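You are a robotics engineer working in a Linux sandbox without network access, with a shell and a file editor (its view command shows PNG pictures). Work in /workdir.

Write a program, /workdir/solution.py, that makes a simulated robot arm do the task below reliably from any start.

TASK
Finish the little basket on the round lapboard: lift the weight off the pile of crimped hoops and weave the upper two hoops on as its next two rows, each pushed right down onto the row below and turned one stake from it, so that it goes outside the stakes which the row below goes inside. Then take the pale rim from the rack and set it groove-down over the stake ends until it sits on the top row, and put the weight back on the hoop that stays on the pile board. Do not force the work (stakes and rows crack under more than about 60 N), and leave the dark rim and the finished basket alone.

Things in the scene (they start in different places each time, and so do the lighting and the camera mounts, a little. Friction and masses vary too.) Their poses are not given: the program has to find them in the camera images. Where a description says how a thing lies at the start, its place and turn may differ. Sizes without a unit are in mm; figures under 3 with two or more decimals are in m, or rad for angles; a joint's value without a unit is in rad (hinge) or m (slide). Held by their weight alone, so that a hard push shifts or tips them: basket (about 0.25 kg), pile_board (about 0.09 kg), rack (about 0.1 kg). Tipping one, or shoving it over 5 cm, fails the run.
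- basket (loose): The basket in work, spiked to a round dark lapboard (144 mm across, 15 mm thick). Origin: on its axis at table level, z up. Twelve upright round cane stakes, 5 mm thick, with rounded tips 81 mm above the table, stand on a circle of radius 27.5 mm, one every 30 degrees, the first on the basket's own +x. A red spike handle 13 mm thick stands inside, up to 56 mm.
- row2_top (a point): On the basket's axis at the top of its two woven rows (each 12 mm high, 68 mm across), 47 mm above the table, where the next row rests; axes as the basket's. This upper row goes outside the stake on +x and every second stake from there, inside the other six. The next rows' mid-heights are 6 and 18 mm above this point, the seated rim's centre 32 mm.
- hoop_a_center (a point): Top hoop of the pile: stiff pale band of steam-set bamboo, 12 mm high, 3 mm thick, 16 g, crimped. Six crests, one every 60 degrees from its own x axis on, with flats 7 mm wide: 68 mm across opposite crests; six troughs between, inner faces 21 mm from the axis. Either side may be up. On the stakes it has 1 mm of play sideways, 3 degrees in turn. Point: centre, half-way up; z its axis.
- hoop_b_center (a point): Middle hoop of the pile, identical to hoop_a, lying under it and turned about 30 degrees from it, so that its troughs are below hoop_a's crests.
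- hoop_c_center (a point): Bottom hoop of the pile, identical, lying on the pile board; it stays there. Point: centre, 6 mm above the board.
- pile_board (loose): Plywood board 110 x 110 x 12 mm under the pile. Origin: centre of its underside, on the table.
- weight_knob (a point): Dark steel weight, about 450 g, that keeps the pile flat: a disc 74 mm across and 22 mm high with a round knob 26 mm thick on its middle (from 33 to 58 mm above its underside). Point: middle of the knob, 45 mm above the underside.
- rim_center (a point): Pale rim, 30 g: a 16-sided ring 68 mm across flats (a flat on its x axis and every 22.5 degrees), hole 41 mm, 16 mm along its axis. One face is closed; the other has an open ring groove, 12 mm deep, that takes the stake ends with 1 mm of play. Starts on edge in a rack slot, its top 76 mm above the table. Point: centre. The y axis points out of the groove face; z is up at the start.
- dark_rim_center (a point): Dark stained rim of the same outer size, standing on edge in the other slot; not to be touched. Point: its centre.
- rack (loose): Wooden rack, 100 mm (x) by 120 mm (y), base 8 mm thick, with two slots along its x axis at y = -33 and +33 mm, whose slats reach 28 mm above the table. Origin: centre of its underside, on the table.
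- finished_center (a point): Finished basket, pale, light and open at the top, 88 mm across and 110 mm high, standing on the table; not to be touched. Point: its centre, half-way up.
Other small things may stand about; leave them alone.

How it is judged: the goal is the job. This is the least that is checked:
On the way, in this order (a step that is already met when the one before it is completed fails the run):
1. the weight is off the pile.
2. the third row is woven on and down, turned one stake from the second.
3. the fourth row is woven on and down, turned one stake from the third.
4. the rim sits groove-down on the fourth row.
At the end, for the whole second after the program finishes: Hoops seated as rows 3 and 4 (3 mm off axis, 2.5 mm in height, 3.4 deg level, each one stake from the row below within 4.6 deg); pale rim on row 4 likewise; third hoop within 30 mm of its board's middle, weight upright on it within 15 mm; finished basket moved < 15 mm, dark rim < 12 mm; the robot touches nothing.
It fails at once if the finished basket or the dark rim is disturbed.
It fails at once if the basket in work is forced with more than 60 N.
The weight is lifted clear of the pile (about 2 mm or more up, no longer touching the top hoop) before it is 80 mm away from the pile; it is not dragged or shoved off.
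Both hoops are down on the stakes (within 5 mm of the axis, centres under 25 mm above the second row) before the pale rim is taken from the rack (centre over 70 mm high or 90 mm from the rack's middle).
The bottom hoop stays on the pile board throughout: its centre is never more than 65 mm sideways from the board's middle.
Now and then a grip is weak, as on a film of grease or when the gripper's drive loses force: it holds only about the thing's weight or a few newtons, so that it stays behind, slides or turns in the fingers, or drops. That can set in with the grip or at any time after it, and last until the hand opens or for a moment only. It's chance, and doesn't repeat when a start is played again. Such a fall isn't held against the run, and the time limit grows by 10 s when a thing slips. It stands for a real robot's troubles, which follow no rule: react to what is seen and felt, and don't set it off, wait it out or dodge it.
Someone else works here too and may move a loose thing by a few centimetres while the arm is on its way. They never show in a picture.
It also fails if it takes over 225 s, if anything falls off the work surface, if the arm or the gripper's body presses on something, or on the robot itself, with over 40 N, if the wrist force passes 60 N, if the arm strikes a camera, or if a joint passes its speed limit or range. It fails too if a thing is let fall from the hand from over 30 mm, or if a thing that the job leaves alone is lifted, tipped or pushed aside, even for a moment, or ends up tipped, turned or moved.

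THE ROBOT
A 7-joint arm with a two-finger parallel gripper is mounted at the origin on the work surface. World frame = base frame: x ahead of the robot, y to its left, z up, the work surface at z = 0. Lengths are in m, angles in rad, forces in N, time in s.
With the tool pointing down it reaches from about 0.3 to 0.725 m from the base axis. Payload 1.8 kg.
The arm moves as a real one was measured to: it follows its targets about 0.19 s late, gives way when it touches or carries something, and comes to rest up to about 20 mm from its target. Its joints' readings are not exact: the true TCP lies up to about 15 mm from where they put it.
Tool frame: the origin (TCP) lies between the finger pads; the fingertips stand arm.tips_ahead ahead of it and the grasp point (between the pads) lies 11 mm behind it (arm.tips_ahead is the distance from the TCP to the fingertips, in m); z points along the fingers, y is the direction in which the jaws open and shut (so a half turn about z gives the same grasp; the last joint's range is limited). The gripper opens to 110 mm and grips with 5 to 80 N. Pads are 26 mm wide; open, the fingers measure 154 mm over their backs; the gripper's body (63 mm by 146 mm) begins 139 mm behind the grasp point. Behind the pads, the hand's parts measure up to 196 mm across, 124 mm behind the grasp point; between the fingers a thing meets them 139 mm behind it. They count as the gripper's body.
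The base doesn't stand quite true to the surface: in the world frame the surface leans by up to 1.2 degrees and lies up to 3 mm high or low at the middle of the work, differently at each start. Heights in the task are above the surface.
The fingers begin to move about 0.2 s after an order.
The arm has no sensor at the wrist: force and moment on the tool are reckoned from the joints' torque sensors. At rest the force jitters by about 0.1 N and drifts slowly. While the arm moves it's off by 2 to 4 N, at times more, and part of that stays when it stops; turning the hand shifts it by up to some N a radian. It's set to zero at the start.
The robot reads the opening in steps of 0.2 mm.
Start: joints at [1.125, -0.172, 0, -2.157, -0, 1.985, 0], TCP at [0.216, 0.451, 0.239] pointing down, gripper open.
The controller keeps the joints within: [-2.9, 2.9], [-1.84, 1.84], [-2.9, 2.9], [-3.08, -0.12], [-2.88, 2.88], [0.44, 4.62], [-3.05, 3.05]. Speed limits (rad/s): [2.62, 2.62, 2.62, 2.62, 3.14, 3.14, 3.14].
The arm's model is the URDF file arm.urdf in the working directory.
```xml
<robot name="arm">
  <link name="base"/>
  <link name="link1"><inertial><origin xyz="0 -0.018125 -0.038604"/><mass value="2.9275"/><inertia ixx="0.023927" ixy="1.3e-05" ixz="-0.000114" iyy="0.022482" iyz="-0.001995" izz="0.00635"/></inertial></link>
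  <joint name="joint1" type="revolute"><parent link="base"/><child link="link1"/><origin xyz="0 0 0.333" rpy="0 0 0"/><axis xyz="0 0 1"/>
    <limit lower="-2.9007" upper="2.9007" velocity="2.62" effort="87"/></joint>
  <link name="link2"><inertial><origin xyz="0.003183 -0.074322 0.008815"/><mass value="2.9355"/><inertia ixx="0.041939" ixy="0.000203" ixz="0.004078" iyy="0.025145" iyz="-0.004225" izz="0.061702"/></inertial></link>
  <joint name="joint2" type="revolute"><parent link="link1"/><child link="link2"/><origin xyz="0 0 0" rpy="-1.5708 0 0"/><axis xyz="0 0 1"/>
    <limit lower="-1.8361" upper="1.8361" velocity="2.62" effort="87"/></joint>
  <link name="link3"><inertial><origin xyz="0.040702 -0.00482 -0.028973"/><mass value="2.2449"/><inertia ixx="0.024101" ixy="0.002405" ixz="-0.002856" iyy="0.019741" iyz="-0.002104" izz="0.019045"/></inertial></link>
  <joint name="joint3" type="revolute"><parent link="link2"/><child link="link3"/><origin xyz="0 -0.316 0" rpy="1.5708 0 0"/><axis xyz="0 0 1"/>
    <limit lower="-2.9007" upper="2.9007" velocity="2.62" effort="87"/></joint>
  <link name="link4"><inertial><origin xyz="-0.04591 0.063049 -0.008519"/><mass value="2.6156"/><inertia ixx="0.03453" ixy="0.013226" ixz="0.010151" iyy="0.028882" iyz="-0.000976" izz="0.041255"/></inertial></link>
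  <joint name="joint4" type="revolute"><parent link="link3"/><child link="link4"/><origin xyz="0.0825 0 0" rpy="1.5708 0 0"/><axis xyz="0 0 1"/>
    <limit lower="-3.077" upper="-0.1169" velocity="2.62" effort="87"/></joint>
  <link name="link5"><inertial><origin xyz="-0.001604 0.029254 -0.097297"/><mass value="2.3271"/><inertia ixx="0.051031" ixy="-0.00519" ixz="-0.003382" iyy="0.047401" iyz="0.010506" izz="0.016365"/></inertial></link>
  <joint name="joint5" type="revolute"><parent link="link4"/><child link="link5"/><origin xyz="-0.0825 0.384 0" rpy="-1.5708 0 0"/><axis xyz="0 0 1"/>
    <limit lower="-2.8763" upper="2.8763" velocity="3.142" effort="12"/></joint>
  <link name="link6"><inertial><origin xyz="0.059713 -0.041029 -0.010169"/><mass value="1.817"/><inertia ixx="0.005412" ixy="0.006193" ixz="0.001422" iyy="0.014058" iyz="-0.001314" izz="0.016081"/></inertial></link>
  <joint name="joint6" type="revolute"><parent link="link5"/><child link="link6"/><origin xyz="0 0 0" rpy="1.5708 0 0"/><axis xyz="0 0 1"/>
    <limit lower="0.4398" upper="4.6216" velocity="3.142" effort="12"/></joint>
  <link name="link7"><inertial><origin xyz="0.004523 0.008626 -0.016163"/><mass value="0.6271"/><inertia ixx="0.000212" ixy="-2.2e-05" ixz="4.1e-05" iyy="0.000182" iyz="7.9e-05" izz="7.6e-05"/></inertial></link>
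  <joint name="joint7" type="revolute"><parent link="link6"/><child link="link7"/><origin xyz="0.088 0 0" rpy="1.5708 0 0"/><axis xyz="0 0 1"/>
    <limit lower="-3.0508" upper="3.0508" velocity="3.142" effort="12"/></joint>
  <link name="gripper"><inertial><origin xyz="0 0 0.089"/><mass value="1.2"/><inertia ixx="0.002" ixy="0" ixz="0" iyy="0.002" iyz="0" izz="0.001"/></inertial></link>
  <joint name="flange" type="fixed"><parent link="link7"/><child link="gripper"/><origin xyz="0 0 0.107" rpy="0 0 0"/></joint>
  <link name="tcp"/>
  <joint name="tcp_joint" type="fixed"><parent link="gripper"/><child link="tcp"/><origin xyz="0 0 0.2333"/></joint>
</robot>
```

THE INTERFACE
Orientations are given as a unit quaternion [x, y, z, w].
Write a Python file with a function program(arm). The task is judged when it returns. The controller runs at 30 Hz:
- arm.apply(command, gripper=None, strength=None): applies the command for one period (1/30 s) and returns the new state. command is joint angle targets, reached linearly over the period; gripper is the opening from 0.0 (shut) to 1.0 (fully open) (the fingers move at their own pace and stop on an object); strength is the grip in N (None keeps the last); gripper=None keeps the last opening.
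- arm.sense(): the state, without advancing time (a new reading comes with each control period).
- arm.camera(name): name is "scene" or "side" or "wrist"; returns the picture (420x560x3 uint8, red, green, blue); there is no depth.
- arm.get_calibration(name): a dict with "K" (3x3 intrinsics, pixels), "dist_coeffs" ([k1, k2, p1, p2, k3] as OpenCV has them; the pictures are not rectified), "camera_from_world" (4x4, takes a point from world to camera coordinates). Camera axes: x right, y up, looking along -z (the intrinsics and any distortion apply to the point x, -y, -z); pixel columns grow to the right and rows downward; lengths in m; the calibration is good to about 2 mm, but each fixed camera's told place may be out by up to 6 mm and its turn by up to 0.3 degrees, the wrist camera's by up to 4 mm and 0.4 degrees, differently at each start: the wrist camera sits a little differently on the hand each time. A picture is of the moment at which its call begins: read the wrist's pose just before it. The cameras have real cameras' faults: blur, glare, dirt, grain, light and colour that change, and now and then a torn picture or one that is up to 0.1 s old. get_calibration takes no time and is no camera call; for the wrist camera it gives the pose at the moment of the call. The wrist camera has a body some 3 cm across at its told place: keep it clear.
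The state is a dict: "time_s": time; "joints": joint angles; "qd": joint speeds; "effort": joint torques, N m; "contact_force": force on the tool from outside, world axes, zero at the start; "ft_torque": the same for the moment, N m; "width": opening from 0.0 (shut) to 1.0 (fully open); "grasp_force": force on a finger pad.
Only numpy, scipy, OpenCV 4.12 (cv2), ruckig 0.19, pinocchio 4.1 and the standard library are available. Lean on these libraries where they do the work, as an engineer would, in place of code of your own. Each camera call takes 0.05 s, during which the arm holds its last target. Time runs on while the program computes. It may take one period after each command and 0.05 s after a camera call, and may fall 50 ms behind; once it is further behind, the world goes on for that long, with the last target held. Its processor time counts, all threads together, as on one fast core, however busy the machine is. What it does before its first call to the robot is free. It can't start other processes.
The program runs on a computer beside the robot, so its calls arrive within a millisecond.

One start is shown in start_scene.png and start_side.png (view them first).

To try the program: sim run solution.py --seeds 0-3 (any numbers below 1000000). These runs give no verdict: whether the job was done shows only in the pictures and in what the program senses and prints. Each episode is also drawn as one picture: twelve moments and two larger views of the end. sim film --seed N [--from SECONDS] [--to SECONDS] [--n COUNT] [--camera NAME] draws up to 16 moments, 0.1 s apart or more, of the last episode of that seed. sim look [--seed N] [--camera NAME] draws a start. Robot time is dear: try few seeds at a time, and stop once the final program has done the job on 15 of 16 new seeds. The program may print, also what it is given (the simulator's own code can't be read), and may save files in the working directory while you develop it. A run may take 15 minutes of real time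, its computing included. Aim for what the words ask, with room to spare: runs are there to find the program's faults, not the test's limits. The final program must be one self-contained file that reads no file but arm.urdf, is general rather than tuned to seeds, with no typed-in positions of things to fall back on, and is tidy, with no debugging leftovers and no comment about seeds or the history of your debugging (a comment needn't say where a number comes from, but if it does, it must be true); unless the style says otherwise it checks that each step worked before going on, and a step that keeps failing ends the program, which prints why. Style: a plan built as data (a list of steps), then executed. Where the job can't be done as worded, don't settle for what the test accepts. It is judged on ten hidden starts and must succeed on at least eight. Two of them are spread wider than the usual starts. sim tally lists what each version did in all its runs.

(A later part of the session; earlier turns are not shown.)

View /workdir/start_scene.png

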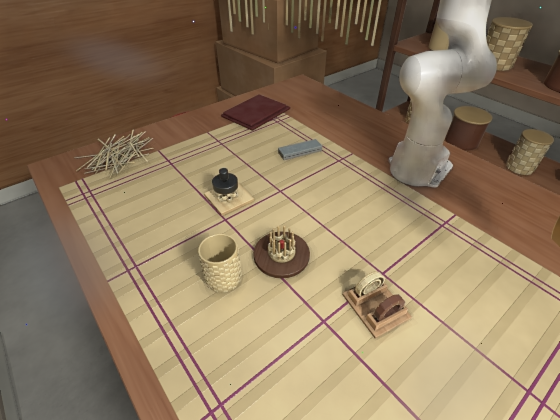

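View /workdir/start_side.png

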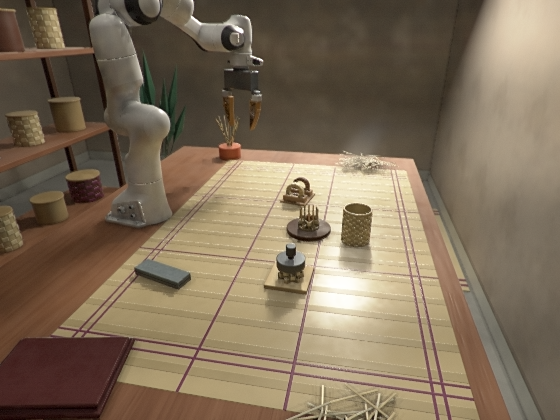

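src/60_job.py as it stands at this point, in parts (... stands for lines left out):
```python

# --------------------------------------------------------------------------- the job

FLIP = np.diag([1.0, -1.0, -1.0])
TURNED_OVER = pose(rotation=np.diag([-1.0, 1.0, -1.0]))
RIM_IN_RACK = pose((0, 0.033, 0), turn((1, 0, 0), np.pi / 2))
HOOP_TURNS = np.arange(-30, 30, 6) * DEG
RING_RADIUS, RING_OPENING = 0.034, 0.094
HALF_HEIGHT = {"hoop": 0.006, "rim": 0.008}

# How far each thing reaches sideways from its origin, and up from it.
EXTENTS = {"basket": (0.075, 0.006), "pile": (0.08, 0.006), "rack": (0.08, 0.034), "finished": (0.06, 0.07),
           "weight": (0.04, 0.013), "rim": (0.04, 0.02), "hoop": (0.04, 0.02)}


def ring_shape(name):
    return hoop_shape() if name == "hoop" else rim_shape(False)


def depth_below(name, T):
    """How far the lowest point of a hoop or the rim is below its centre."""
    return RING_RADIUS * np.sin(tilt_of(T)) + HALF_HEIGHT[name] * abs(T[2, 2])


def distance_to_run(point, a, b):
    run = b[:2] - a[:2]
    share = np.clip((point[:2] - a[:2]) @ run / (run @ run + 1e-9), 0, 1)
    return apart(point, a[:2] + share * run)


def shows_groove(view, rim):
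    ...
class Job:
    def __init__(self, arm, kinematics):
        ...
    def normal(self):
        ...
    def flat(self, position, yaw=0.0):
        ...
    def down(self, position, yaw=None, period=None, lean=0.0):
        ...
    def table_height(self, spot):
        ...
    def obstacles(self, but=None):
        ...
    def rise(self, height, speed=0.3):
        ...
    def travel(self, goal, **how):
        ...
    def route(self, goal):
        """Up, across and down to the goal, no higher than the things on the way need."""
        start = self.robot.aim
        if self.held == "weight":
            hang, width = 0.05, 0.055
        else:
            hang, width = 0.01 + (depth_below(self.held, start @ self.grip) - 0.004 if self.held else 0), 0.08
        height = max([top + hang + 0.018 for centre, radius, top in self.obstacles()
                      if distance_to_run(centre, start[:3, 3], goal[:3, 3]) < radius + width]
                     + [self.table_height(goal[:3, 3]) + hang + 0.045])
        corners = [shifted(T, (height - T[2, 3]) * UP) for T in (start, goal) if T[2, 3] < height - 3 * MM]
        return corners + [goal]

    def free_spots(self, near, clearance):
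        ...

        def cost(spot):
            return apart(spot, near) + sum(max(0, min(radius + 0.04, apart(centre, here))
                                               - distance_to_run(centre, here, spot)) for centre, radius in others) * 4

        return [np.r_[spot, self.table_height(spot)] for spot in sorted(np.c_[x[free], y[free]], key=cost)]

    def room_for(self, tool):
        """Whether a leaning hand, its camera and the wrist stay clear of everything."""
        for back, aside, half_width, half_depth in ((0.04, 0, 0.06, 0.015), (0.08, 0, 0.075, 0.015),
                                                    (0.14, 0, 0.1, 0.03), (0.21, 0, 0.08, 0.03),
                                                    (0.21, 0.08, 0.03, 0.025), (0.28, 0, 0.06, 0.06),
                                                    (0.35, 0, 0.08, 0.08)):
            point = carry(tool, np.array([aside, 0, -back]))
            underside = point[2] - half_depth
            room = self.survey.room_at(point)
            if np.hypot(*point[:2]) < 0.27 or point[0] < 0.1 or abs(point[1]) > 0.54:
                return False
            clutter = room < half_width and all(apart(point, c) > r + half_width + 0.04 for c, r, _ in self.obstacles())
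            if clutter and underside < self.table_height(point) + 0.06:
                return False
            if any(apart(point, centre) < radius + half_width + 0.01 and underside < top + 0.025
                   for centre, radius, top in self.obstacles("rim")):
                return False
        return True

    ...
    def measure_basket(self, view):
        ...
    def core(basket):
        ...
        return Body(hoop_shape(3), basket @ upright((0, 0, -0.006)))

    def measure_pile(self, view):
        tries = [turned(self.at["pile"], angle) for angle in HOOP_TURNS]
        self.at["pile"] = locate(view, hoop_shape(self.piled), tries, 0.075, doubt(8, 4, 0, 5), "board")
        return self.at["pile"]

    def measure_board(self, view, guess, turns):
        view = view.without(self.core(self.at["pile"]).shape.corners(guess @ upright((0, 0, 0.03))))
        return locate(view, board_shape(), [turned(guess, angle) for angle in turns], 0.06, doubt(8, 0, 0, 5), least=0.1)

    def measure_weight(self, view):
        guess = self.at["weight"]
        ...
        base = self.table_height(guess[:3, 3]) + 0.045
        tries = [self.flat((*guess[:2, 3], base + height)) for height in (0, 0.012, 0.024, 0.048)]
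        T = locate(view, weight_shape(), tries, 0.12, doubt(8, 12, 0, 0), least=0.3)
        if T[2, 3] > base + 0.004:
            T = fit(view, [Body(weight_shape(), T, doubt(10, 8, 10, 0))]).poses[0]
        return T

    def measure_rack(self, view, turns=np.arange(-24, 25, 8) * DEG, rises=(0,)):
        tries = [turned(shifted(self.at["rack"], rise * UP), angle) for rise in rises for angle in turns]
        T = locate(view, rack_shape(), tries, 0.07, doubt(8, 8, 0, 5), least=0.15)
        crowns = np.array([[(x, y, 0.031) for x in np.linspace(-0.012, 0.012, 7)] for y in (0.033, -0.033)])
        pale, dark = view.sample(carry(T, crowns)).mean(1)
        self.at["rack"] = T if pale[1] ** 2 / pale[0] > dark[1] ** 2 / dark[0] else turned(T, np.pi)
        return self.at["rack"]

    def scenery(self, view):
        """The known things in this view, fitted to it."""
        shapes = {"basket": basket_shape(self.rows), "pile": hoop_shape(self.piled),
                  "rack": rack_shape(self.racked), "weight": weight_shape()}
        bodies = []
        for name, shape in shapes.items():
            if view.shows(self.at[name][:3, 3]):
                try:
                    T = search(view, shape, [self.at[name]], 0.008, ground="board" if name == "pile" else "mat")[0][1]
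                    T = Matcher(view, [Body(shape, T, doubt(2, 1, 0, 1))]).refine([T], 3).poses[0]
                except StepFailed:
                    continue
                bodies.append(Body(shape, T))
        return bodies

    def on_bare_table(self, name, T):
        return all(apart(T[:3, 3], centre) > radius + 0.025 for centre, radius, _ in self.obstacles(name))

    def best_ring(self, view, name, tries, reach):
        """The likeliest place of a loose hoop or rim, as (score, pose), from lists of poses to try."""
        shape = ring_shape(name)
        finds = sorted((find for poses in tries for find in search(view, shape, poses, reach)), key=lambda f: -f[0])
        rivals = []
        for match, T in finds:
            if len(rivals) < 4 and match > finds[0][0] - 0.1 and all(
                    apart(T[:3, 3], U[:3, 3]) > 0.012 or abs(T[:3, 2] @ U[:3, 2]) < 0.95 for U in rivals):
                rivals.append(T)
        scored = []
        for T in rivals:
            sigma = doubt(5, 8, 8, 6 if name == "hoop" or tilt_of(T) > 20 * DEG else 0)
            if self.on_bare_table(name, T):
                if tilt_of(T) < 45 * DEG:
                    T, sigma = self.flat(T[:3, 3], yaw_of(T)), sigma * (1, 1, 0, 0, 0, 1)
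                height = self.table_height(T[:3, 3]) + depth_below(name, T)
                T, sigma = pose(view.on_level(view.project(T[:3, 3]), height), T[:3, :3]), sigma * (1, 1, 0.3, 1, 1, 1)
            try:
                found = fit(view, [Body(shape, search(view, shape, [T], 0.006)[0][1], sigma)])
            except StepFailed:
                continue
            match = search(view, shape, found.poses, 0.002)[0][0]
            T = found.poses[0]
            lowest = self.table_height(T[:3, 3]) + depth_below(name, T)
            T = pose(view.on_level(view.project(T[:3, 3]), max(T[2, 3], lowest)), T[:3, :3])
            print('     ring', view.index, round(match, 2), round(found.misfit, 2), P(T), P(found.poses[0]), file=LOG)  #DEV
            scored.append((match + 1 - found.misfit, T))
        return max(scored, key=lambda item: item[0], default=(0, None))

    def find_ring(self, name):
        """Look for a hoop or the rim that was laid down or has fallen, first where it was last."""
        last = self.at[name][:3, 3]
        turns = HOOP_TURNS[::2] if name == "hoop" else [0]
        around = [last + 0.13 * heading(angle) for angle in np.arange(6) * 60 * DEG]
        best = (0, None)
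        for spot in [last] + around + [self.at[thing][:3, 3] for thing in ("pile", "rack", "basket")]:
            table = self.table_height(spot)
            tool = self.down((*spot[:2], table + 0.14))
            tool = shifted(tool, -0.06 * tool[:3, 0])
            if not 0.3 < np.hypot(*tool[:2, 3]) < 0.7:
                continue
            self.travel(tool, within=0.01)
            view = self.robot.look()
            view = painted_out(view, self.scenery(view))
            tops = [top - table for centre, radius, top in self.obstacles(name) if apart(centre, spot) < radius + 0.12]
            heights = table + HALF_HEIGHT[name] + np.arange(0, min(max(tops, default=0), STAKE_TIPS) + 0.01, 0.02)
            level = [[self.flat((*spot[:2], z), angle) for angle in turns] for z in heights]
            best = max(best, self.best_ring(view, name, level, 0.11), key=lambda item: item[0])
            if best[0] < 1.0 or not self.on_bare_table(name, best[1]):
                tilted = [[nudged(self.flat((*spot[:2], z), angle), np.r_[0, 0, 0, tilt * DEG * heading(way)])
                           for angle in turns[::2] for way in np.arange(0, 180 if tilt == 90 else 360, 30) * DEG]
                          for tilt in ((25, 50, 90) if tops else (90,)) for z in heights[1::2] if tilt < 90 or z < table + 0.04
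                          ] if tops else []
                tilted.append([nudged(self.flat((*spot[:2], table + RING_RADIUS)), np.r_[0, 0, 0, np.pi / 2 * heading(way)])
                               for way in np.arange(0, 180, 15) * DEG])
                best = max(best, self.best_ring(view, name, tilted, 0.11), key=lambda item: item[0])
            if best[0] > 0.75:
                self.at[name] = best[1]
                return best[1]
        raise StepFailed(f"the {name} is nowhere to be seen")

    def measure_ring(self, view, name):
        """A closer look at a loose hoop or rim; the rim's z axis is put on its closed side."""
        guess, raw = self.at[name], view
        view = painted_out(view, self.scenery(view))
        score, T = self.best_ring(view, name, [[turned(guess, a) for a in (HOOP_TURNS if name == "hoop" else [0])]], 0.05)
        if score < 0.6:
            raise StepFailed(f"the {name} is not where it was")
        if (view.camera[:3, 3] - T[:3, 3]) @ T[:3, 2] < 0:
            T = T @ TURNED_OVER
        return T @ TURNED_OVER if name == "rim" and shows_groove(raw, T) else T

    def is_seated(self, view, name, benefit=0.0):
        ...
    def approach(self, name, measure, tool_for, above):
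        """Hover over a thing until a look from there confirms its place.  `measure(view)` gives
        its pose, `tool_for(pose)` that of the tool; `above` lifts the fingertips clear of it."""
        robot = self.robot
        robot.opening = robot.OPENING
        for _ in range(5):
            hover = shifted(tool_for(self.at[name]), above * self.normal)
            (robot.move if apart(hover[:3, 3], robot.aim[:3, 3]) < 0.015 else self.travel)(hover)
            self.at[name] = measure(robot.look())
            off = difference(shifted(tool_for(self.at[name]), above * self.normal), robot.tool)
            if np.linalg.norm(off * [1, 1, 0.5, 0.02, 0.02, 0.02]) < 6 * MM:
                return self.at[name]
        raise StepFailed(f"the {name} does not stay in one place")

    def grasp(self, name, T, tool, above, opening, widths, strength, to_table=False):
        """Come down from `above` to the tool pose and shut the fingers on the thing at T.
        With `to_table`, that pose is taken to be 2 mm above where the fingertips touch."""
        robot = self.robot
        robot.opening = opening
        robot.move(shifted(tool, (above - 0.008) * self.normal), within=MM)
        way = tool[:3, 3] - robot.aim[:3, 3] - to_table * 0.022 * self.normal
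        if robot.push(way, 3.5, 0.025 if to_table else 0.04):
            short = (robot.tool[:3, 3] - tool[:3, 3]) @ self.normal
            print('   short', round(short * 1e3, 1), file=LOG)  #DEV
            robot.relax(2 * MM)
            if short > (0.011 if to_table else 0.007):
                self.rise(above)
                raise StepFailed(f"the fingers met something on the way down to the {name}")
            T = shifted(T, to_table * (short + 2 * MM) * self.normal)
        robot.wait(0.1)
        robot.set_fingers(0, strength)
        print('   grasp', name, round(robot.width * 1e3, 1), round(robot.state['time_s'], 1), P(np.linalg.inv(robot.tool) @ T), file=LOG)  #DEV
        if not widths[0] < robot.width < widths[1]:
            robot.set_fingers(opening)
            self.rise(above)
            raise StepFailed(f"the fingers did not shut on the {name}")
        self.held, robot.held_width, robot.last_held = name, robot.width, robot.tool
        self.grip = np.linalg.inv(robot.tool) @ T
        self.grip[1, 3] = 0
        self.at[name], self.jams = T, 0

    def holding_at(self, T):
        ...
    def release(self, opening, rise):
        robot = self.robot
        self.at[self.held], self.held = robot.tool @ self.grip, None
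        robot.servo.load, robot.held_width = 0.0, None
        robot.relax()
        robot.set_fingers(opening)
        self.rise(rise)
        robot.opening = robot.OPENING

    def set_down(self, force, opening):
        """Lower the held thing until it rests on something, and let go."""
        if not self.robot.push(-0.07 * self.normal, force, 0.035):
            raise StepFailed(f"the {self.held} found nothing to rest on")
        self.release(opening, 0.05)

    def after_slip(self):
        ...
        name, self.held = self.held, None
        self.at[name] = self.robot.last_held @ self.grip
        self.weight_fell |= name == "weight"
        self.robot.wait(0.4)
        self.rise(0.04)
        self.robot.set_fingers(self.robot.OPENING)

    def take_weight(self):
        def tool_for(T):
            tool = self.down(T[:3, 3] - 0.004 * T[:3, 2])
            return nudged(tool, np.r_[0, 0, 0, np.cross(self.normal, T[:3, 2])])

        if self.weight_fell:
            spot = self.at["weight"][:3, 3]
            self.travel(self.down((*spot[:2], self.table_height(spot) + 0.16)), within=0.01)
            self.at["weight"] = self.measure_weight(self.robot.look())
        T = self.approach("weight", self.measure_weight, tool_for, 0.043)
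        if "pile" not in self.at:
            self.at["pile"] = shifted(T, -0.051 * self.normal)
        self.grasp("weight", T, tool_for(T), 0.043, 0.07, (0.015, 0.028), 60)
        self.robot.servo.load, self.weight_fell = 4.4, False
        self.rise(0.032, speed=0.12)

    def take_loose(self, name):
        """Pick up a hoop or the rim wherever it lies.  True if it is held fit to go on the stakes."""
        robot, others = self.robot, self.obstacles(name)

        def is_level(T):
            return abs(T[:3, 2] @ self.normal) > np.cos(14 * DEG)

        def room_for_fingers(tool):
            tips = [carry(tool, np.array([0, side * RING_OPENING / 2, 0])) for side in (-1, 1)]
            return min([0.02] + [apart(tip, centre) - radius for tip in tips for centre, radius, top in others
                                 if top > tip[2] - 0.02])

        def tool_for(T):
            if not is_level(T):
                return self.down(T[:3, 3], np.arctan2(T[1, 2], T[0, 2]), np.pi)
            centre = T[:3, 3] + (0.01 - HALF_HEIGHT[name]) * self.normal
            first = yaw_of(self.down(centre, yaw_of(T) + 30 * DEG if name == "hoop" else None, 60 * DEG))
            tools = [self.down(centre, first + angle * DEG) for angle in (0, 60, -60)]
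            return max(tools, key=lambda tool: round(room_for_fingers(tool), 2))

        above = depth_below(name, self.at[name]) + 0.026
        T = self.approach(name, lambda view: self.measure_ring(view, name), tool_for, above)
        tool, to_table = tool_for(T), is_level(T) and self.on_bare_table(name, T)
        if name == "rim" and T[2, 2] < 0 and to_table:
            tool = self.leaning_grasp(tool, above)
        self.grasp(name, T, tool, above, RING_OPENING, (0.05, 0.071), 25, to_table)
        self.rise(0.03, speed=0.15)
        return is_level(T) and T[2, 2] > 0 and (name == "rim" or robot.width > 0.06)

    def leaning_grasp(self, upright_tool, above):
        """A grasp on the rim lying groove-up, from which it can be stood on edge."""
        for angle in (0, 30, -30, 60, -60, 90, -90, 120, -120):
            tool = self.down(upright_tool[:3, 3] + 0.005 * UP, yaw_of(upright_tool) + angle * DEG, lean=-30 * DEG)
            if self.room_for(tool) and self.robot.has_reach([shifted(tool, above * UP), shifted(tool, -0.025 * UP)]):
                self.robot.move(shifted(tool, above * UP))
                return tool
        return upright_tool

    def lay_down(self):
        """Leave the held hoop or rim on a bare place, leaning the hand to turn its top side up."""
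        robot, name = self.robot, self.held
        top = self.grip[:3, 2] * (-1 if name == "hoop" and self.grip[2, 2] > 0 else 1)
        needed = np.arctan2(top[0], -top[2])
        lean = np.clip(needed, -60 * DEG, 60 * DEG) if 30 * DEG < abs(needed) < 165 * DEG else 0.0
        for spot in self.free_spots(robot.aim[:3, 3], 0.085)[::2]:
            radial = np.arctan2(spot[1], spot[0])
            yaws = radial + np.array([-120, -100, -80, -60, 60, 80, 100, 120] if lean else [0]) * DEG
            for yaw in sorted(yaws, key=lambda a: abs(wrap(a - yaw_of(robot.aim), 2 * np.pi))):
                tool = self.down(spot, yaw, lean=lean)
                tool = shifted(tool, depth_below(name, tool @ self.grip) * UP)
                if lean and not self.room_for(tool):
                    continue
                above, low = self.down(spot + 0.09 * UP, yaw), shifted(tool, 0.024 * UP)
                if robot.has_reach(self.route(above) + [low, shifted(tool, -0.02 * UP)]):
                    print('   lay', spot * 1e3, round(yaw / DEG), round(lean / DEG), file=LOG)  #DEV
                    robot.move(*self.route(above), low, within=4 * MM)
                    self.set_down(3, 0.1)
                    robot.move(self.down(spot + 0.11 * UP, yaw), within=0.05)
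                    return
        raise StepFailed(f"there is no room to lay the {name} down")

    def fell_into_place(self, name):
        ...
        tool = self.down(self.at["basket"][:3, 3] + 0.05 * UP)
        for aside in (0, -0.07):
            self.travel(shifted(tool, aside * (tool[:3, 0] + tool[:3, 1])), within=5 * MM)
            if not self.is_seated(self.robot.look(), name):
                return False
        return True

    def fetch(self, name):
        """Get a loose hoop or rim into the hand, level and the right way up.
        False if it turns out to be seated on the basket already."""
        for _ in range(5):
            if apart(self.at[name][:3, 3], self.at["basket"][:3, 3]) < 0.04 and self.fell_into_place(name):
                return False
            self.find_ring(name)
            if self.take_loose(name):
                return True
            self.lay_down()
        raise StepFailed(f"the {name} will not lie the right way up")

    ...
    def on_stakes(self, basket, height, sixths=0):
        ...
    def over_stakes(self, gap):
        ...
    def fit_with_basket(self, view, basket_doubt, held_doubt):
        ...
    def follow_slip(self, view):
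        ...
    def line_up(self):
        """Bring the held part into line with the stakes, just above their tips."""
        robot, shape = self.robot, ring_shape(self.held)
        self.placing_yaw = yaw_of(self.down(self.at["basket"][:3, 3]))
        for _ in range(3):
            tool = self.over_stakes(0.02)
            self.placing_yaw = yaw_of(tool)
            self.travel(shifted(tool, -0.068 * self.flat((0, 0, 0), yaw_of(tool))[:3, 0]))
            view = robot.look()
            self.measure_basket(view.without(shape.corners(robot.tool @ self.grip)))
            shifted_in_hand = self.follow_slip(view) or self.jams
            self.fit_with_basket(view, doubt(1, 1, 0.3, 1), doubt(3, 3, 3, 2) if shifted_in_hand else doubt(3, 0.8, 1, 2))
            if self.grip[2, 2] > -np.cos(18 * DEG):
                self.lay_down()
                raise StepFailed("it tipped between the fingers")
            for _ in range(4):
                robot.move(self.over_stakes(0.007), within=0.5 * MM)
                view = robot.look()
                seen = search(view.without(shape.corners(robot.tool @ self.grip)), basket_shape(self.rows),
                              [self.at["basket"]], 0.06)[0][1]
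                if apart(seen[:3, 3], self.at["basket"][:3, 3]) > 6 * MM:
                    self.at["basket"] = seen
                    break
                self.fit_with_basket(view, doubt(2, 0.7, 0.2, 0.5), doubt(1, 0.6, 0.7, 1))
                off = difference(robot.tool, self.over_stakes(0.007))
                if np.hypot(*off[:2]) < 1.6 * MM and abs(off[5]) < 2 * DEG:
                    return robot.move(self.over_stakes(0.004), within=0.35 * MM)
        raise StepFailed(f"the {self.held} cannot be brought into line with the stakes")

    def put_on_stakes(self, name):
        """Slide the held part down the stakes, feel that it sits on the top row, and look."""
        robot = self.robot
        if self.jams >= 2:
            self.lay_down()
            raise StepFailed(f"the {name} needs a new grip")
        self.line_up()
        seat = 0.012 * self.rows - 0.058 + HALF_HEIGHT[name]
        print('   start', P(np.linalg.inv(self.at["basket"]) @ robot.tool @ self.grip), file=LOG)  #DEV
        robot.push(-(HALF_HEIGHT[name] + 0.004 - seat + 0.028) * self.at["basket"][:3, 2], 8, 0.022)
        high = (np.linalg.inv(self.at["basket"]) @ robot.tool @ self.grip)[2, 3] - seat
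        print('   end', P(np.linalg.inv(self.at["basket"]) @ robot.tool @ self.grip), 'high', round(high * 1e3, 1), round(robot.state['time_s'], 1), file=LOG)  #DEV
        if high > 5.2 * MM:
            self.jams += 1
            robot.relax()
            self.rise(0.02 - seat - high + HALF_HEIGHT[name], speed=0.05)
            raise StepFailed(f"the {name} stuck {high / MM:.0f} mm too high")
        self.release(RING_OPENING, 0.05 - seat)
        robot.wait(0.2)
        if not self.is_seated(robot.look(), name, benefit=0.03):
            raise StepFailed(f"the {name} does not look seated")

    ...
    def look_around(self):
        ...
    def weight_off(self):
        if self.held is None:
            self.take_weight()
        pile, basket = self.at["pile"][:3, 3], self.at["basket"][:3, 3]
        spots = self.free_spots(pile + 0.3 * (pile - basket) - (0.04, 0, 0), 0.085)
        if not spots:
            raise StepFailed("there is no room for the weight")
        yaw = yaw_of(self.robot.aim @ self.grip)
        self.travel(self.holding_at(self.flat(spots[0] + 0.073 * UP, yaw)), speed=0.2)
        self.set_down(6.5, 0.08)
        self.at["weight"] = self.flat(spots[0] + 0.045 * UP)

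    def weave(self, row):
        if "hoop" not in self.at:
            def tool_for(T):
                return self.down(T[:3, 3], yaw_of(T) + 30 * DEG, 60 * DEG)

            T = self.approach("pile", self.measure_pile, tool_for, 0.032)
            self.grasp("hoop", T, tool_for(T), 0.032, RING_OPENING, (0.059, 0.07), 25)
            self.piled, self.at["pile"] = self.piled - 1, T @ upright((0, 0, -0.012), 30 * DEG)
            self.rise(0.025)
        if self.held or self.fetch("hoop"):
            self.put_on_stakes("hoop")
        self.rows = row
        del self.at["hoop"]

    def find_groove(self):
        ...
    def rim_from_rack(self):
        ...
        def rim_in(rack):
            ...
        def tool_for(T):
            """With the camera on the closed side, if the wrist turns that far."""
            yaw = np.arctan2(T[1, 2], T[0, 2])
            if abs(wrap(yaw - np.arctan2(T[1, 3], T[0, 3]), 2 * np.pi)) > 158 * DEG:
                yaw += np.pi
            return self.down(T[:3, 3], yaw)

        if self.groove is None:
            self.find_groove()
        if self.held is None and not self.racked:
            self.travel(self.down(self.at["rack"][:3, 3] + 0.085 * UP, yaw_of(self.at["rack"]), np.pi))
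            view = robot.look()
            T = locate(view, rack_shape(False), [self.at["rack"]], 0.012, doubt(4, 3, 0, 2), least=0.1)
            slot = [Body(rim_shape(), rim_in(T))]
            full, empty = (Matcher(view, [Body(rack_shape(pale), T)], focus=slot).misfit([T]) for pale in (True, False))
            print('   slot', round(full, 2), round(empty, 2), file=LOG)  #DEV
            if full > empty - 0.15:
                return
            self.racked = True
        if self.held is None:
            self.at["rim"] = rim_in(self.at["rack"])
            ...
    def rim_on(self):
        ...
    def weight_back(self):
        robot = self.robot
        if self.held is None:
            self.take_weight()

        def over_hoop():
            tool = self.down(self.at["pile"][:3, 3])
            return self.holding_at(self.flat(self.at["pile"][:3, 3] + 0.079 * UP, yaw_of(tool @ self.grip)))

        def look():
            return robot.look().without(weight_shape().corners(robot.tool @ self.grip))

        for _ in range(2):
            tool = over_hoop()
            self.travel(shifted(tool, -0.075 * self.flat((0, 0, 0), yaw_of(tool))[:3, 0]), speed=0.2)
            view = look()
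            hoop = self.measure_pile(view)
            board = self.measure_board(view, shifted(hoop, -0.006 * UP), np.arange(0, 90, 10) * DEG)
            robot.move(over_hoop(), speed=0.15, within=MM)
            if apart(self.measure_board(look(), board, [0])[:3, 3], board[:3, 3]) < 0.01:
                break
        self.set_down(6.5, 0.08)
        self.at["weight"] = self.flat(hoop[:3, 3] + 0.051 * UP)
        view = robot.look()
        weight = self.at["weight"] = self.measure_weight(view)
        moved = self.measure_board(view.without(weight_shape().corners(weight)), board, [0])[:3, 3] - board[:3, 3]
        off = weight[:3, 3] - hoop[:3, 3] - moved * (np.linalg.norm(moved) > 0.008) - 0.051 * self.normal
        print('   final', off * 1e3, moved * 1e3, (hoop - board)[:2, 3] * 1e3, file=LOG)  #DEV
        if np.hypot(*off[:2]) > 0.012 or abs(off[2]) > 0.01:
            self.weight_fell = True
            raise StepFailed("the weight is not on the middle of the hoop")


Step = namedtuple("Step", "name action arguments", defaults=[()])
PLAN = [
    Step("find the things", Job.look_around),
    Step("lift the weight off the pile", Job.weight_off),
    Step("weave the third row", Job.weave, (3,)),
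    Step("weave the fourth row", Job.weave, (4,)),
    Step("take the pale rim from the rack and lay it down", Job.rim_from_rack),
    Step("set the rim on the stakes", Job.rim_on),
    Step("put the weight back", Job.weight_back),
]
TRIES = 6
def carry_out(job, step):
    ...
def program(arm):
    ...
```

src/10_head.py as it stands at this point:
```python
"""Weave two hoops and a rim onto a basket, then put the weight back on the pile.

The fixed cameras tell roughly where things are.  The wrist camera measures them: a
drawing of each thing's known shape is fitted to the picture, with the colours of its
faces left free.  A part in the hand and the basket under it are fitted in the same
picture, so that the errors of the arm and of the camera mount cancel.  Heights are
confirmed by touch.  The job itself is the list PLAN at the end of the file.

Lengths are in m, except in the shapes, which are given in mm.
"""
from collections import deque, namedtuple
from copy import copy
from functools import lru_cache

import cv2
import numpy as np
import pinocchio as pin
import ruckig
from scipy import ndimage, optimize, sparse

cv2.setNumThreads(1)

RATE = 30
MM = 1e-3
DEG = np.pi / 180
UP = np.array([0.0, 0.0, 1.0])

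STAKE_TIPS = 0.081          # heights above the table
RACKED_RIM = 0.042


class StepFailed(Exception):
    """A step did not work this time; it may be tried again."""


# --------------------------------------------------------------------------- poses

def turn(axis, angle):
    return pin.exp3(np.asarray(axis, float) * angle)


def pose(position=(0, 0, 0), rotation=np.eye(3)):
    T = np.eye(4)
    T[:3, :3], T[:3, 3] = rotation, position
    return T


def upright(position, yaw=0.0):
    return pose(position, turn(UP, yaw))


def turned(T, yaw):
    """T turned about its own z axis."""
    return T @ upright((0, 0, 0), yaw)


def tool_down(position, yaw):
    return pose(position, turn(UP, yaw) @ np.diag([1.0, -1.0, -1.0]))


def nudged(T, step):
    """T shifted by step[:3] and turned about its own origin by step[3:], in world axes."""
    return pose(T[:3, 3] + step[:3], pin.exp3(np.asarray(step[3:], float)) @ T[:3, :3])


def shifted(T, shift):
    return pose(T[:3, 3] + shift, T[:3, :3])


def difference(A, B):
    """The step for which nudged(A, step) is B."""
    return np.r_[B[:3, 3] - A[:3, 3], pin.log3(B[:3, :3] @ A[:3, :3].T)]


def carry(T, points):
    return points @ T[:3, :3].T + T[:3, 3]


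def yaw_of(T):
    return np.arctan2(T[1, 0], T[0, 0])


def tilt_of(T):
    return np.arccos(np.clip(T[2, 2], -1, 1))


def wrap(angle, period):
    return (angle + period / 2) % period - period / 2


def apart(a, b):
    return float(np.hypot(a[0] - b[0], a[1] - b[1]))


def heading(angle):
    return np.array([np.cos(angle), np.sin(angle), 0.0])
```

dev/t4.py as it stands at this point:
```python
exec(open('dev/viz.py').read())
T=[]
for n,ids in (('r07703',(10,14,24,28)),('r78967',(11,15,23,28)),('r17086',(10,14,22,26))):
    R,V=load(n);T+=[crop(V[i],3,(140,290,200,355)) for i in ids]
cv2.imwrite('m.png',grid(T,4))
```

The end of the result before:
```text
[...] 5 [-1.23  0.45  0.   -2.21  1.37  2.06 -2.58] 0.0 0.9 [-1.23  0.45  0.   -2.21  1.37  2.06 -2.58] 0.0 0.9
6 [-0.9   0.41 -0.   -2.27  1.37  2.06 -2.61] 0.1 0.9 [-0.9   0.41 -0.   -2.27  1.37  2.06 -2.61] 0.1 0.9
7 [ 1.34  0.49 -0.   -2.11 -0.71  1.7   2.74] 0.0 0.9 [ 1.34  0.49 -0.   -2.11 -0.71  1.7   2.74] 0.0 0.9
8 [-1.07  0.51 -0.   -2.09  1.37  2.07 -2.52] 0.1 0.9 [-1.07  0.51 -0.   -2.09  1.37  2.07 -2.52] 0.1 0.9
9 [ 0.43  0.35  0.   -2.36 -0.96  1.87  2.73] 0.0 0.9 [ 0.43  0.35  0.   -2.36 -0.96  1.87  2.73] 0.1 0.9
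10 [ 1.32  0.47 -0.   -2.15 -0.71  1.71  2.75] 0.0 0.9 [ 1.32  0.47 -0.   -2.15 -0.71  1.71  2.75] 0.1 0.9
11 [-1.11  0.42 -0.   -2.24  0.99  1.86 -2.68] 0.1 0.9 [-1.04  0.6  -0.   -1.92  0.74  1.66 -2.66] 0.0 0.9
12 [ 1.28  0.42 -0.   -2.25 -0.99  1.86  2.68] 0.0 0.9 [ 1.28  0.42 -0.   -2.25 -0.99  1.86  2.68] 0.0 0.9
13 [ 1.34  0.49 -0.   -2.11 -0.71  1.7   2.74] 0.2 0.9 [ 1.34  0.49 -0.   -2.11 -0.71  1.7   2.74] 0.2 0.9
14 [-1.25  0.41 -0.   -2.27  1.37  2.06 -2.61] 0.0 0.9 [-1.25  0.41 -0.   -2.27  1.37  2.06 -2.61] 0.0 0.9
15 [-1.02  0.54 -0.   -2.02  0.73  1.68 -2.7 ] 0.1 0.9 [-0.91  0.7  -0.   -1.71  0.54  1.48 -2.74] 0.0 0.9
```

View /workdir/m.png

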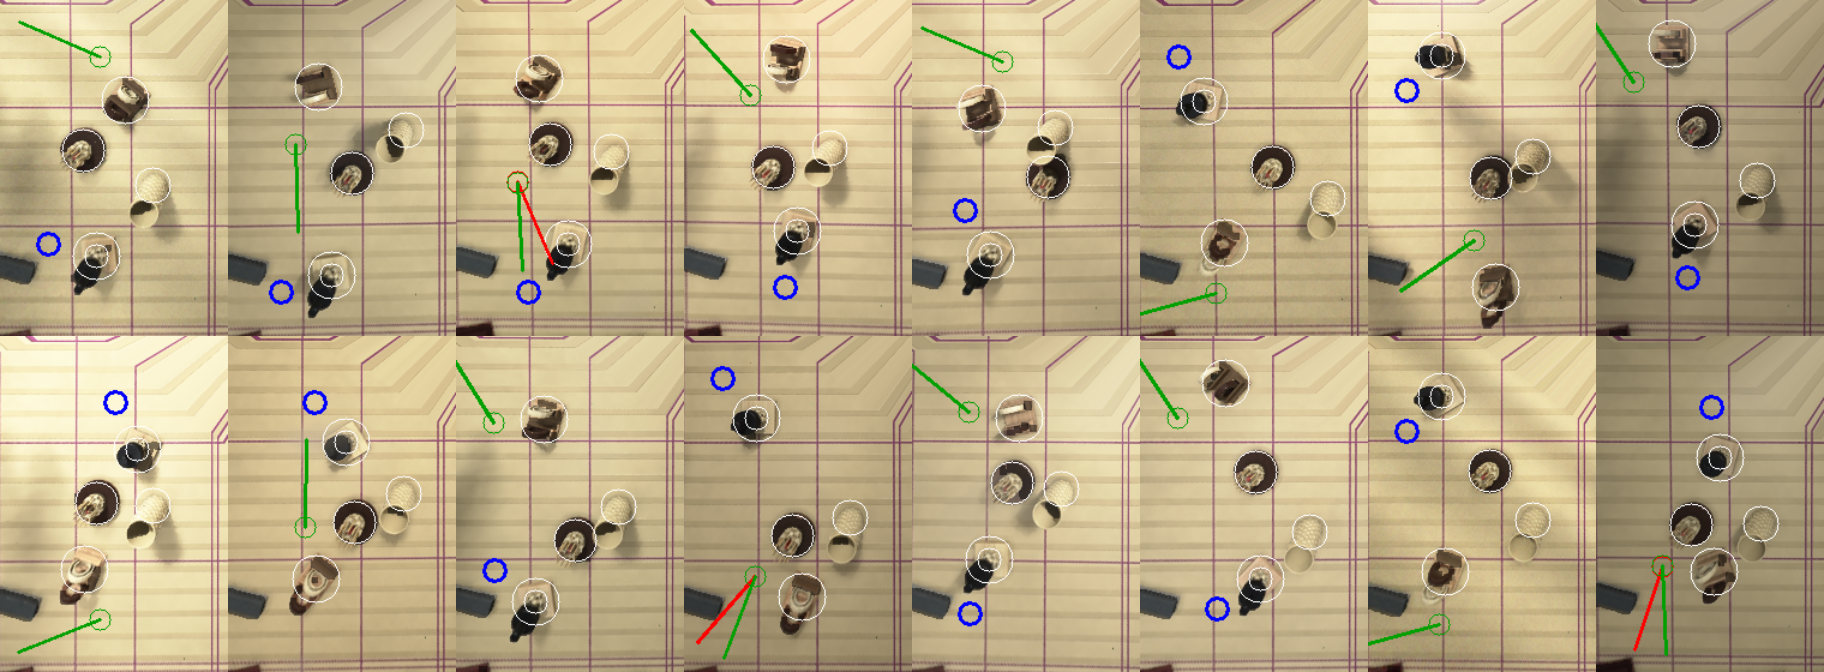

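```bash
cd /workdir; python - <<'E'
p='src/60_job.py';s=open(p).read()
def rep(a,b,n=1):
    global s
    assert s.count(a)==n,(a,s.count(a));s=s.replace(a,b)
def between(a,b,new):
    global s
    i=s.index(a);j=s.index(b,i);s=s[:i]+new+s[j:]

between('def ring_shape','def distance_to_run','''def part_shape(name):
    return {"hoop": hoop_shape(), "rim": rim_shape(False), "weight": weight_shape()}[name]


def depth_below(name, T):
    """How far the lowest point of a hoop, the rim or the weight is below its origin."""
    return T[2, 3] - part_shape(name).corners(T)[:, 2].min()


def tipped(T, angle, towards):
    """T tipped about its origin, so that its z axis leans towards a heading."""
    return nudged(T, np.r_[0, 0, 0, angle * heading(towards + np.pi / 2)])


def axis_heading(T):
    return np.arctan2(T[1, 2], T[0, 2])


''')
s=s.replace('ring_shape(','part_shape(')
rep('RING_RADIUS, RING_OPENING = 0.034, 0.094','RING_OPENING = 0.094')
rep('''        if self.held == "weight":
            hang, width = 0.05, 0.055
        else:
            hang, width = 0.01 + (depth_below(self.held, start @ self.grip) - 0.004 if self.held else 0), 0.08
''','''        hang = 0.01
        if self.held:
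            hang = max(hang, start[2, 3] + 0.004 - part_shape(self.held).corners(start @ self.grip)[:, 2].min())
        width = 0.055 if self.held == "weight" else 0.08
''')
rep('''self.obstacles("rim")):
                return False''','''self.obstacles(name)):
                return False''')
rep('def room_for(self, tool):','def room_for(self, tool, name):')
rep('stay clear of everything."""','stay clear of all but the named thing."""')
rep('if self.room_for(tool) and','if self.room_for(tool, "rim") and')
rep('not self.room_for(tool):','not self.room_for(tool, name):')

between('    def measure_board','    def measure_rack','''    def measure_board(self, view, known=None):
        guess = shifted(self.at["pile"], (0.006 - 0.012 * self.piled) * UP) if known is None else known
        view = view.without(hoop_shape(3).corners(guess @ upright((0, 0, 0.024))))
        tries = [turned(guess, angle * DEG) for angle in range(0, 90 if known is None else 1, 10)]
        return locate(view, board_shape(), tries, 0.06, doubt(8, 0, 0, 5), least=0.1)

    def measure_weight(self, view):
        shape, guess = weight_shape(), self.at["weight"]
        if not self.weight_fell:
            return locate(view, shape, [guess], 0.075, doubt(8, 8, 0, 0), least=0.3)
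        table = self.flat((*guess[:2, 3], self.table_height(guess[:3, 3])))

        def resting(T, height=0.0):
            return shifted(T, (height + depth_below("weight", T)) * UP)

        standing = [resting(table, height) for height in (0, 0.012, 0.024, 0.048)]
        fallen = [[resting(tipped(table, angle * DEG, towards)) for towards in np.arange(0, 360, 20) * DEG]
                  for angle in (90, 124)]
        fits = []
        for tries in [standing, *fallen]:
            T = search(view, shape, tries, 0.14)[0][1]
            T = search(view, shape, [pose(np.r_[T[:2, 3], U[2, 3]], U[:3, :3]) for U in tries], 0.012)[0][1]
            raised = tries is not standing or T[2, 3] > standing[0][2, 3] + MM or not self.on_bare_table("weight", T)
            fits.append(fit(view, [Body(shape, T, doubt(8, 8 if tries is standing else 3, 8 * raised, 0))]))
        print('   weight', view.index, [(round(f.misfit, 2), P(f.poses[0]).round(1).tolist()) for f in fits], file=LOG)  #DEV
        best = min(fits, key=lambda found: found.misfit + 0.03 * (found is not fits[0]))
        if best.misfit > 0.55:
            raise StepFailed("the weight is nowhere to be seen")
        return best.poses[0]

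''')
between('    def scenery','    def on_bare_table','''    def without_scenery(self, view):
        """The view with the known things painted out."""
        shapes = {"basket": basket_shape(self.rows), "pile": hoop_shape(self.piled),
                  "rack": rack_shape(self.racked), "weight": weight_shape()}
        bodies = []
        for name, shape in shapes.items():
            if view.shows(self.at[name][:3, 3], border=0):
                with suppress(StepFailed):
                    if name == "pile":
                        bodies.append(Body(board_shape(), self.measure_board(view)))
                    T = search(view, shape, [self.at[name]], 0.008, ground="board" if name == "pile" else "mat")[0][1]
                    T = Matcher(view, [Body(shape, T, doubt(2, 1, 0, 1))]).refine([T], 3).poses[0]
                    bodies.append(Body(shape, T))
        return painted_out(view, bodies)

    def is_top_of_pile(self, T):
        pile = self.at["pile"]
        return (apart(T[:3, 3], pile[:3, 3]) < 0.008 and tilt_of(T) < 20 * DEG
                and abs(wrap(yaw_of(T) - yaw_of(pile), 60 * DEG)) < 10 * DEG)

''')
rep('''            scored.append((match + 1 - found.misfit, T))
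''','''            if not self.is_top_of_pile(T):
                scored.append((match + 1 - found.misfit, T))
''')
between('            view = self.robot.look()\n            view = painted_out','            if best[0] > 0.75','''            view = self.without_scenery(self.robot.look())
            tops = [top - table for centre, radius, top in self.obstacles(name) if apart(centre, spot) < radius + 0.12]
            heights = table + HALF_HEIGHT[name] + np.arange(0, min(max(tops, default=0), STAKE_TIPS) + 0.01, 0.02)
            level = [[self.flat((*spot[:2], z), angle) for angle in turns] for z in heights]
            best = max(best, self.best_ring(view, name, level, 0.11), key=lambda item: item[0])
            if best[0] < 1.0 or not self.on_bare_table(name, best[1]):
                aslant = [[tipped(T, tilt * DEG, way * DEG) for T in poses[::2] for way in range(0, 360, 30)]
                          for poses in level[1::2] for tilt in (25, 50)]
                on_edge = [tipped(self.flat((*spot[:2], table + 0.034)), 90 * DEG, way * DEG) for way in range(0, 180, 15)]
                best = max(best, self.best_ring(view, name, aslant + [on_edge], 0.11), key=lambda item: item[0])
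''')
rep('''        guess, raw = self.at[name], view
        view = painted_out(view, self.scenery(view))
        score, T = self.best_ring(view, name, [[turned(guess, a) for a in (HOOP_TURNS if name == "hoop" else [0])]], 0.05)
''','''        tries = [turned(self.at[name], angle) for angle in (HOOP_TURNS if name == "hoop" else [0])]
        score, T = self.best_ring(self.without_scenery(view), name, [tries], 0.05)
''')
rep('shows_groove(raw, T)','shows_groove(view, T)')

between('    def take_weight','    def take_loose','''    def take_weight(self):
        """Get the weight into the hand by its knob.  If it has fallen over, it is first
        taken by its disc and stood up."""
        def is_standing(T):
            return tilt_of(T) < 45 * DEG

        def tool_for(T):
            if not is_standing(T):
                return self.down(T[:3, 3] - 0.034 * T[:3, 2], axis_heading(T), np.pi)
            tool = self.down(T[:3, 3] - 0.004 * T[:3, 2])
            return nudged(tool, np.r_[0, 0, 0, np.cross(self.normal, T[:3, 2])])

        for _ in range(4):
            if self.held and self.grip[2, 2] < -0.9:
                self.weight_fell = False
                return
            if self.held:
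                self.lay_down()
            if self.weight_fell:
                spot = self.at["weight"][:3, 3]
                self.travel(self.down((*spot[:2], self.table_height(spot) + 0.16)), within=0.01)
                self.at["weight"] = self.measure_weight(self.robot.look())
            above = 0.043 if is_standing(self.at["weight"]) else 0.066
            T = self.approach("weight", self.measure_weight, tool_for, above)
            self.at.setdefault("pile", shifted(T, -0.051 * self.normal))
            opening, widths = (0.07, (0.015, 0.028)) if is_standing(T) else (0.104, (0.062, 0.078))
            self.grasp("weight", T, tool_for(T), above, opening, widths, 60)
            self.robot.servo.load = 4.4
            self.rise(0.032, speed=0.12)
        raise StepFailed("the weight will not stand up")

''')
rep('return self.down(T[:3, 3], np.arctan2(T[1, 2], T[0, 2]), np.pi)','return self.down(T[:3, 3], axis_heading(T), np.pi)')
rep('yaw = np.arctan2(T[1, 2], T[0, 2])\n            if abs','yaw = axis_heading(T)\n            if abs')
rep('Leave the held hoop or rim on','Leave the held thing on')
rep('''                tool = shifted(tool, depth_below(name, tool @ self.grip) * UP)
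''','''                tool = shifted(tool, (spot[2] - part_shape(name).corners(tool @ self.grip)[:, 2].min()) * UP)
''')
rep('self.set_down(3, 0.1)','self.set_down(0.104)')
rep('self.set_down(6.5, 0.08)','self.set_down(0.08)',2)
rep('def set_down(self, force, opening):','def set_down(self, opening):')
rep('self.robot.push(-0.07 * self.normal, force, 0.035)','self.robot.push(-0.07 * self.normal, 3 + 0.8 * self.robot.servo.load, 0.035)')
rep('''        if self.held is None:
            self.take_weight()
''','''        self.take_weight()
''',2)
rep('''    def fetch(self, name):''','''    def fell_back(self):
        """If the lost hoop lies on the pile as it did before, count it to the pile again."""
        pile = self.at["pile"]
        if apart(self.at["hoop"][:3, 3], pile[:3, 3]) > 0.06:
            return
        self.travel(self.down(pile[:3, 3] + 0.06 * UP), within=5 * MM)
        tries = [pile @ upright((0, 0, 0.012), angle) for angle in HOOP_TURNS]
        T = locate(self.robot.look(), hoop_shape(self.piled + 1), tries, 0.03, doubt(8, 4, 0, 5), "board", least=0.1)
        if apart(T[:3, 3], pile[:3, 3]) < 0.01 and abs(wrap(yaw_of(T) - yaw_of(pile), 60 * DEG)) > 18 * DEG:
            self.piled, self.at["pile"] = self.piled + 1, T
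            del self.at["hoop"]

    def fetch(self, name):''')
rep('''    def weave(self, row):
''','''    def weave(self, row):
        if "hoop" in self.at and self.held is None:
            self.fell_back()
''')
between('        robot.push(-(HALF_HEIGHT[name] + 0.004 - seat','        if high > 5.2','''        for _ in range(3):
            robot.push((seat - 0.028 - height()) * self.at["basket"][:3, 2], 8, 0.022)
            high = height() - seat
            print('   end', P(np.linalg.inv(self.at["basket"]) @ robot.tool @ self.grip), 'high', round(high * 1e3, 1), round(robot.state['time_s'], 1), file=LOG)  #DEV
            if high > -7 * MM:
                break
            # The fingers have slid along the part: take it again at the height of its seat.
            self.release(RING_OPENING, -high, then=RING_OPENING)
            self.shut_on(name, robot.tool @ self.grip, (0.059, 0.07), 25, 0.05 - seat)
''')
rep('''        robot = self.robot
        if self.jams >= 2:''','''        def height():
            return (np.linalg.inv(self.at["basket"]) @ robot.tool @ self.grip)[2, 3]

        robot = self.robot
        if self.jams >= 2:''')
rep('self.release(RING_OPENING, -high, then=RING_OPENING)','self.release(RING_OPENING, -high)')
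rep('''        self.rise(rise)
        robot.opening = robot.OPENING
''','''        self.rise(rise)
''')
rep('''        robot.wait(0.1)
        robot.set_fingers(0, strength)
''','''        self.shut_on(name, T, widths, strength, above)

    def shut_on(self, name, T, widths, strength, above):
        """Shut the fingers; unless their opening is then within `widths`, back off by `above`."""
        robot, opening = self.robot, self.robot.opening
        robot.wait(0.1)
        robot.set_fingers(0, strength)
''')
rep('''        self.release(RING_OPENING, 0.05 - seat)
        robot.wait(0.2)
''','''        self.release(RING_OPENING, 0.05 - seat)
        robot.set_fingers(robot.OPENING)
''')
rep('self.measure_board(view, shifted(hoop, -0.006 * UP), np.arange(0, 90, 10) * DEG)','self.measure_board(view)')
rep('board, [0])','board)',2)
rep('''        self.release(opening, 0.05)
''','''        self.release(opening, 0.05)
        self.robot.opening = self.robot.OPENING
''')
open(p,'w').write(s)
p='src/10_head.py';s=open(p).read()
rep('from copy import copy','from contextlib import suppress\nfrom copy import copy');open(p,'w').write(s)
E
cat > dev/t10.py <<'E'
exec(open('dev/viz.py').read())
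def job(at,level,**k):
    j=Job.__new__(Job);j.at=at;j.level=level;j.held=None;j.rows,j.piled,j.racked=2,3,True;j.weight_fell=False;j.__dict__.update(k);return j
def TP(x,y,z,a,b,w): return pose(np.array([x,y,z])*MM,pin.exp3(np.array([-b,a,0])*DEG)@turn(UP,w*DEG))
R,V=load('r78967');L=TP(0,0,0,-.82,1.79,0)[:3,:3]
j=job(dict(basket=TP(625.4,-34.2,89.4,-.82,1.79,-28.6),pile=TP(434,-288.7,48.5,-.82,1.79,0),rack=TP(450,250,45,0,0,0),weight=TP(380,-240,120,0,0,0)),L,weight_fell=True)
for i in (7,8,9,10,11):
    t=time.time();j.at['weight']=j.measure_weight(V[i]);print(round(time.time()-t,2))
R,V=load('r07703');L=TP(0,0,0,-2.27,.48,0)[:3,:3]
j=job(dict(basket=TP(515.6,131.1,89.3,-2.27,.48,22.8),pile=TP(499.1,-202.1,32,-2.27,.48,24.2),rack=TP(450,350,45,0,0,0),weight=TP(480,-368,50,-2.27,.48,0),hoop=TP(499,-202,60,0,0,0)),L,piled=2)
class Rb:
    def look(s): return V[i]
j.robot=Rb();j.travel=lambda *a,**k:0
for i in (8,12,18,21):
    j.at['hoop']=TP(499,-202,60,0,0,0);t=time.time();print(P(j.find_ring('hoop')),time.time()-t)
i=20;j.fell_back();print(j.piled)
E
python dev/t10.py | cut -c1-250
```

```text
   weight 7 [(0.49, [276.5, -178.1, 51.1, -11.1, 7.8, 0.7]), (0.32, [299.4, -207.8, 40.9, 25.8, -50.7, 26.8]), (0.51, [286.3, -200.8, 21.8, -0.4, -45.0, 17.2])]
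0.94
   weight 8 [(0.6, [284.3, -179.4, 59.1, -10.2, 0.6, -0.2]), (0.37, [294.3, -207.0, 44.1, 11.2, -54.9, 5.4]), (0.51, [287.8, -199.3, 21.0, 1.0, -46.3, 16.5])]
1.34
   weight 9 [(0.5, [285.3, -179.7, 51.6, -0.8, 1.8, 0.0]), (0.51, [308.5, -161.8, 42.5, 40.9, 37.4, -33.5]), (0.77, [282.1, -156.8, 24.3, -11.6, 43.3, 16.5])]
0.91
   weight 10 [(0.62, [285.6, -180.4, 60.1, -4.3, 0.7, -0.0]), (0.34, [294.4, -207.3, 43.6, 12.4, -54.9, 5.4]), (0.75, [277.4, -339.7, 25.7, 15.7, 35.1, -52.9])]
1.19
   weight 11 [(0.51, [285.5, -180.1, 51.9, -0.8, 1.8, 0.0]), (0.52, [308.7, -161.5, 41.5, 41.5, 36.9, -33.5]), (0.77, [283.7, -157.9, 24.7, -10.3, 42.5, 16.8])]
0.84
   locate 8 ('board_shape', ()) [(0.55, 0.38, [499.6, -203.3, 14.0, -2.3, 0.5, 33.2])]
     ring 8 0.38 0.44 [ 496.68 -201.62   40.88   -4.76    3.12   -5.69] [ 496.68 -201.62   40.88   -4.76    3.12   -5.69]
     ring 8 0.16 0.48 [ 517.86 -252.99   42.19  -28.92   49.21   28.25] [ 517.86 -252.99   42.19  -28.92   49.21   28.25]
     ring 8 0.16 0.64 [ 550.61 -312.35   35.42   -3.24   56.76    2.9 ] [ 550.71 -312.6    34.65   -3.24   56.76    2.9 ]
     ring 8 0.39 0.45 [ 496.8  -202.1    43.63   -5.98    7.33   -5.17] [ 496.8  -202.1    43.63   -5.98    7.33   -5.17]
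     ring 8 0.41 0.46 [ 495.34 -201.65   39.27    5.59    4.67   -5.87] [ 495.34 -201.65   39.27    5.59    4.67   -5.87]
[ 495.34 -201.65   39.27    5.59    4.67   -5.87] 1.5670998096466064
   locate 12 ('board_shape', ()) [(0.56, 0.36, [497.5, -204.2, 14.0, -2.3, 0.5, 33.2])]
     ring 12 0.34 0.42 [ 494.06 -202.42   41.24   -0.83   -0.66   -5.98] [ 494.06 -202.42   41.24   -0.83   -0.66   -5.98]
     ring 12 0.19 0.78 [ 554.74 -262.73   13.04   -7.45    4.04    0.68] [ 554.89 -262.5     9.56   -7.45    4.04    0.68]
     ring 12 0.16 0.76 [ 543.78 -221.2    14.35   -9.5     4.28  -33.54] [ 543.86 -220.01    8.     -9.5     4.28  -33.54]
     ring 12 0.38 0.74 [ 497.79 -232.95   36.06    8.61   56.41   -9.61] [ 496.68 -231.56   27.58    8.61   56.41   -9.61]
     ring 12 0.31 0.39 [ 558.63 -250.52   35.86  -31.43   43.31   -9.09] [ 559.1  -249.68   28.06  -31.43   43.31   -9.09]
     ring 12 0.21 0.71 [ 498.36 -286.59   36.32   -0.91   52.84  -15.28] [ 497.41 -286.62   28.96   -0.91   52.84  -15.28]
     ring 12 0.31 0.41 [ 491.2  -196.76   26.33    8.36  -15.46   -4.59] [ 491.2  -196.76   26.33    8.36  -15.46   -4.59]
[ 558.63 -250.52   35.86  -31.43   43.31   -9.09] 1.5060555934906006
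   locate 18 ('board_shape', ()) [(0.54, 0.39, [498.4, -203.9, 14.0, -2.3, 0.5, 33.3])]
     ring 18 0.42 0.33 [ 494.98 -202.75   42.43    1.11    0.39   -5.79] [ 494.98 -202.75   42.43    1.11    0.39   -5.79]
     ring 18 0.41 0.32 [ 491.29 -201.08   31.8    11.78   -4.33   -5.16] [ 491.29 -201.08   31.8    11.78   -4.33   -5.16]
     ring 18 0.4 0.32 [ 493.41 -201.32   40.33    9.08  -13.34   -5.49] [ 493.41 -201.32   40.33    9.08  -13.34   -5.49]
     ring 18 0.43 0.36 [ 493.99 -203.18   38.15    4.01    6.61   -5.32] [ 493.99 -203.18   38.15    4.01    6.61   -5.32]
     ring 18 0.32 0.55 [ 497.71 -201.18   33.76  -22.22   -3.5    -9.25] [ 497.71 -201.18   33.76  -22.22   -3.5    -9.25]
[ 491.29 -201.08   31.8    11.78   -4.33   -5.16] 1.4107575416564941
   locate 21 ('board_shape', ()) [(0.55, 0.39, [499.8, -203.4, 14.0, -2.3, 0.5, 33.3])]
     ring 21 0.38 0.52 [ 497.32 -200.95   42.34   -4.6     4.72   -5.97] [ 497.32 -200.95   42.34   -4.6     4.72   -5.97]
     ring 21 0.14 0.62 [ 548.82 -311.01   35.09   -2.32   57.02    2.17] [ 548.87 -311.13   34.73   -2.32   57.02    2.17]
     ring 21 0.33 0.32 [ 552.55 -246.27   36.54  -31.57   47.8    32.8 ] [ 553.25 -246.86   31.65  -31.57   47.8    32.8 ]
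     ring 21 0.39 0.52 [ 497.04 -201.51   44.2    -2.61    9.77   -5.77] [ 497.04 -201.51   44.2    -2.61    9.77   -5.77]
     ring 21 0.26 0.68 [ 491.42 -199.75   30.69   40.86   -0.15   -7.48] [ 491.26 -199.66   27.26   40.86   -0.15   -7.48]
[ 552.55 -246.27   36.54  -31.57   47.8    32.8 ] 1.4518120288848877
2
```

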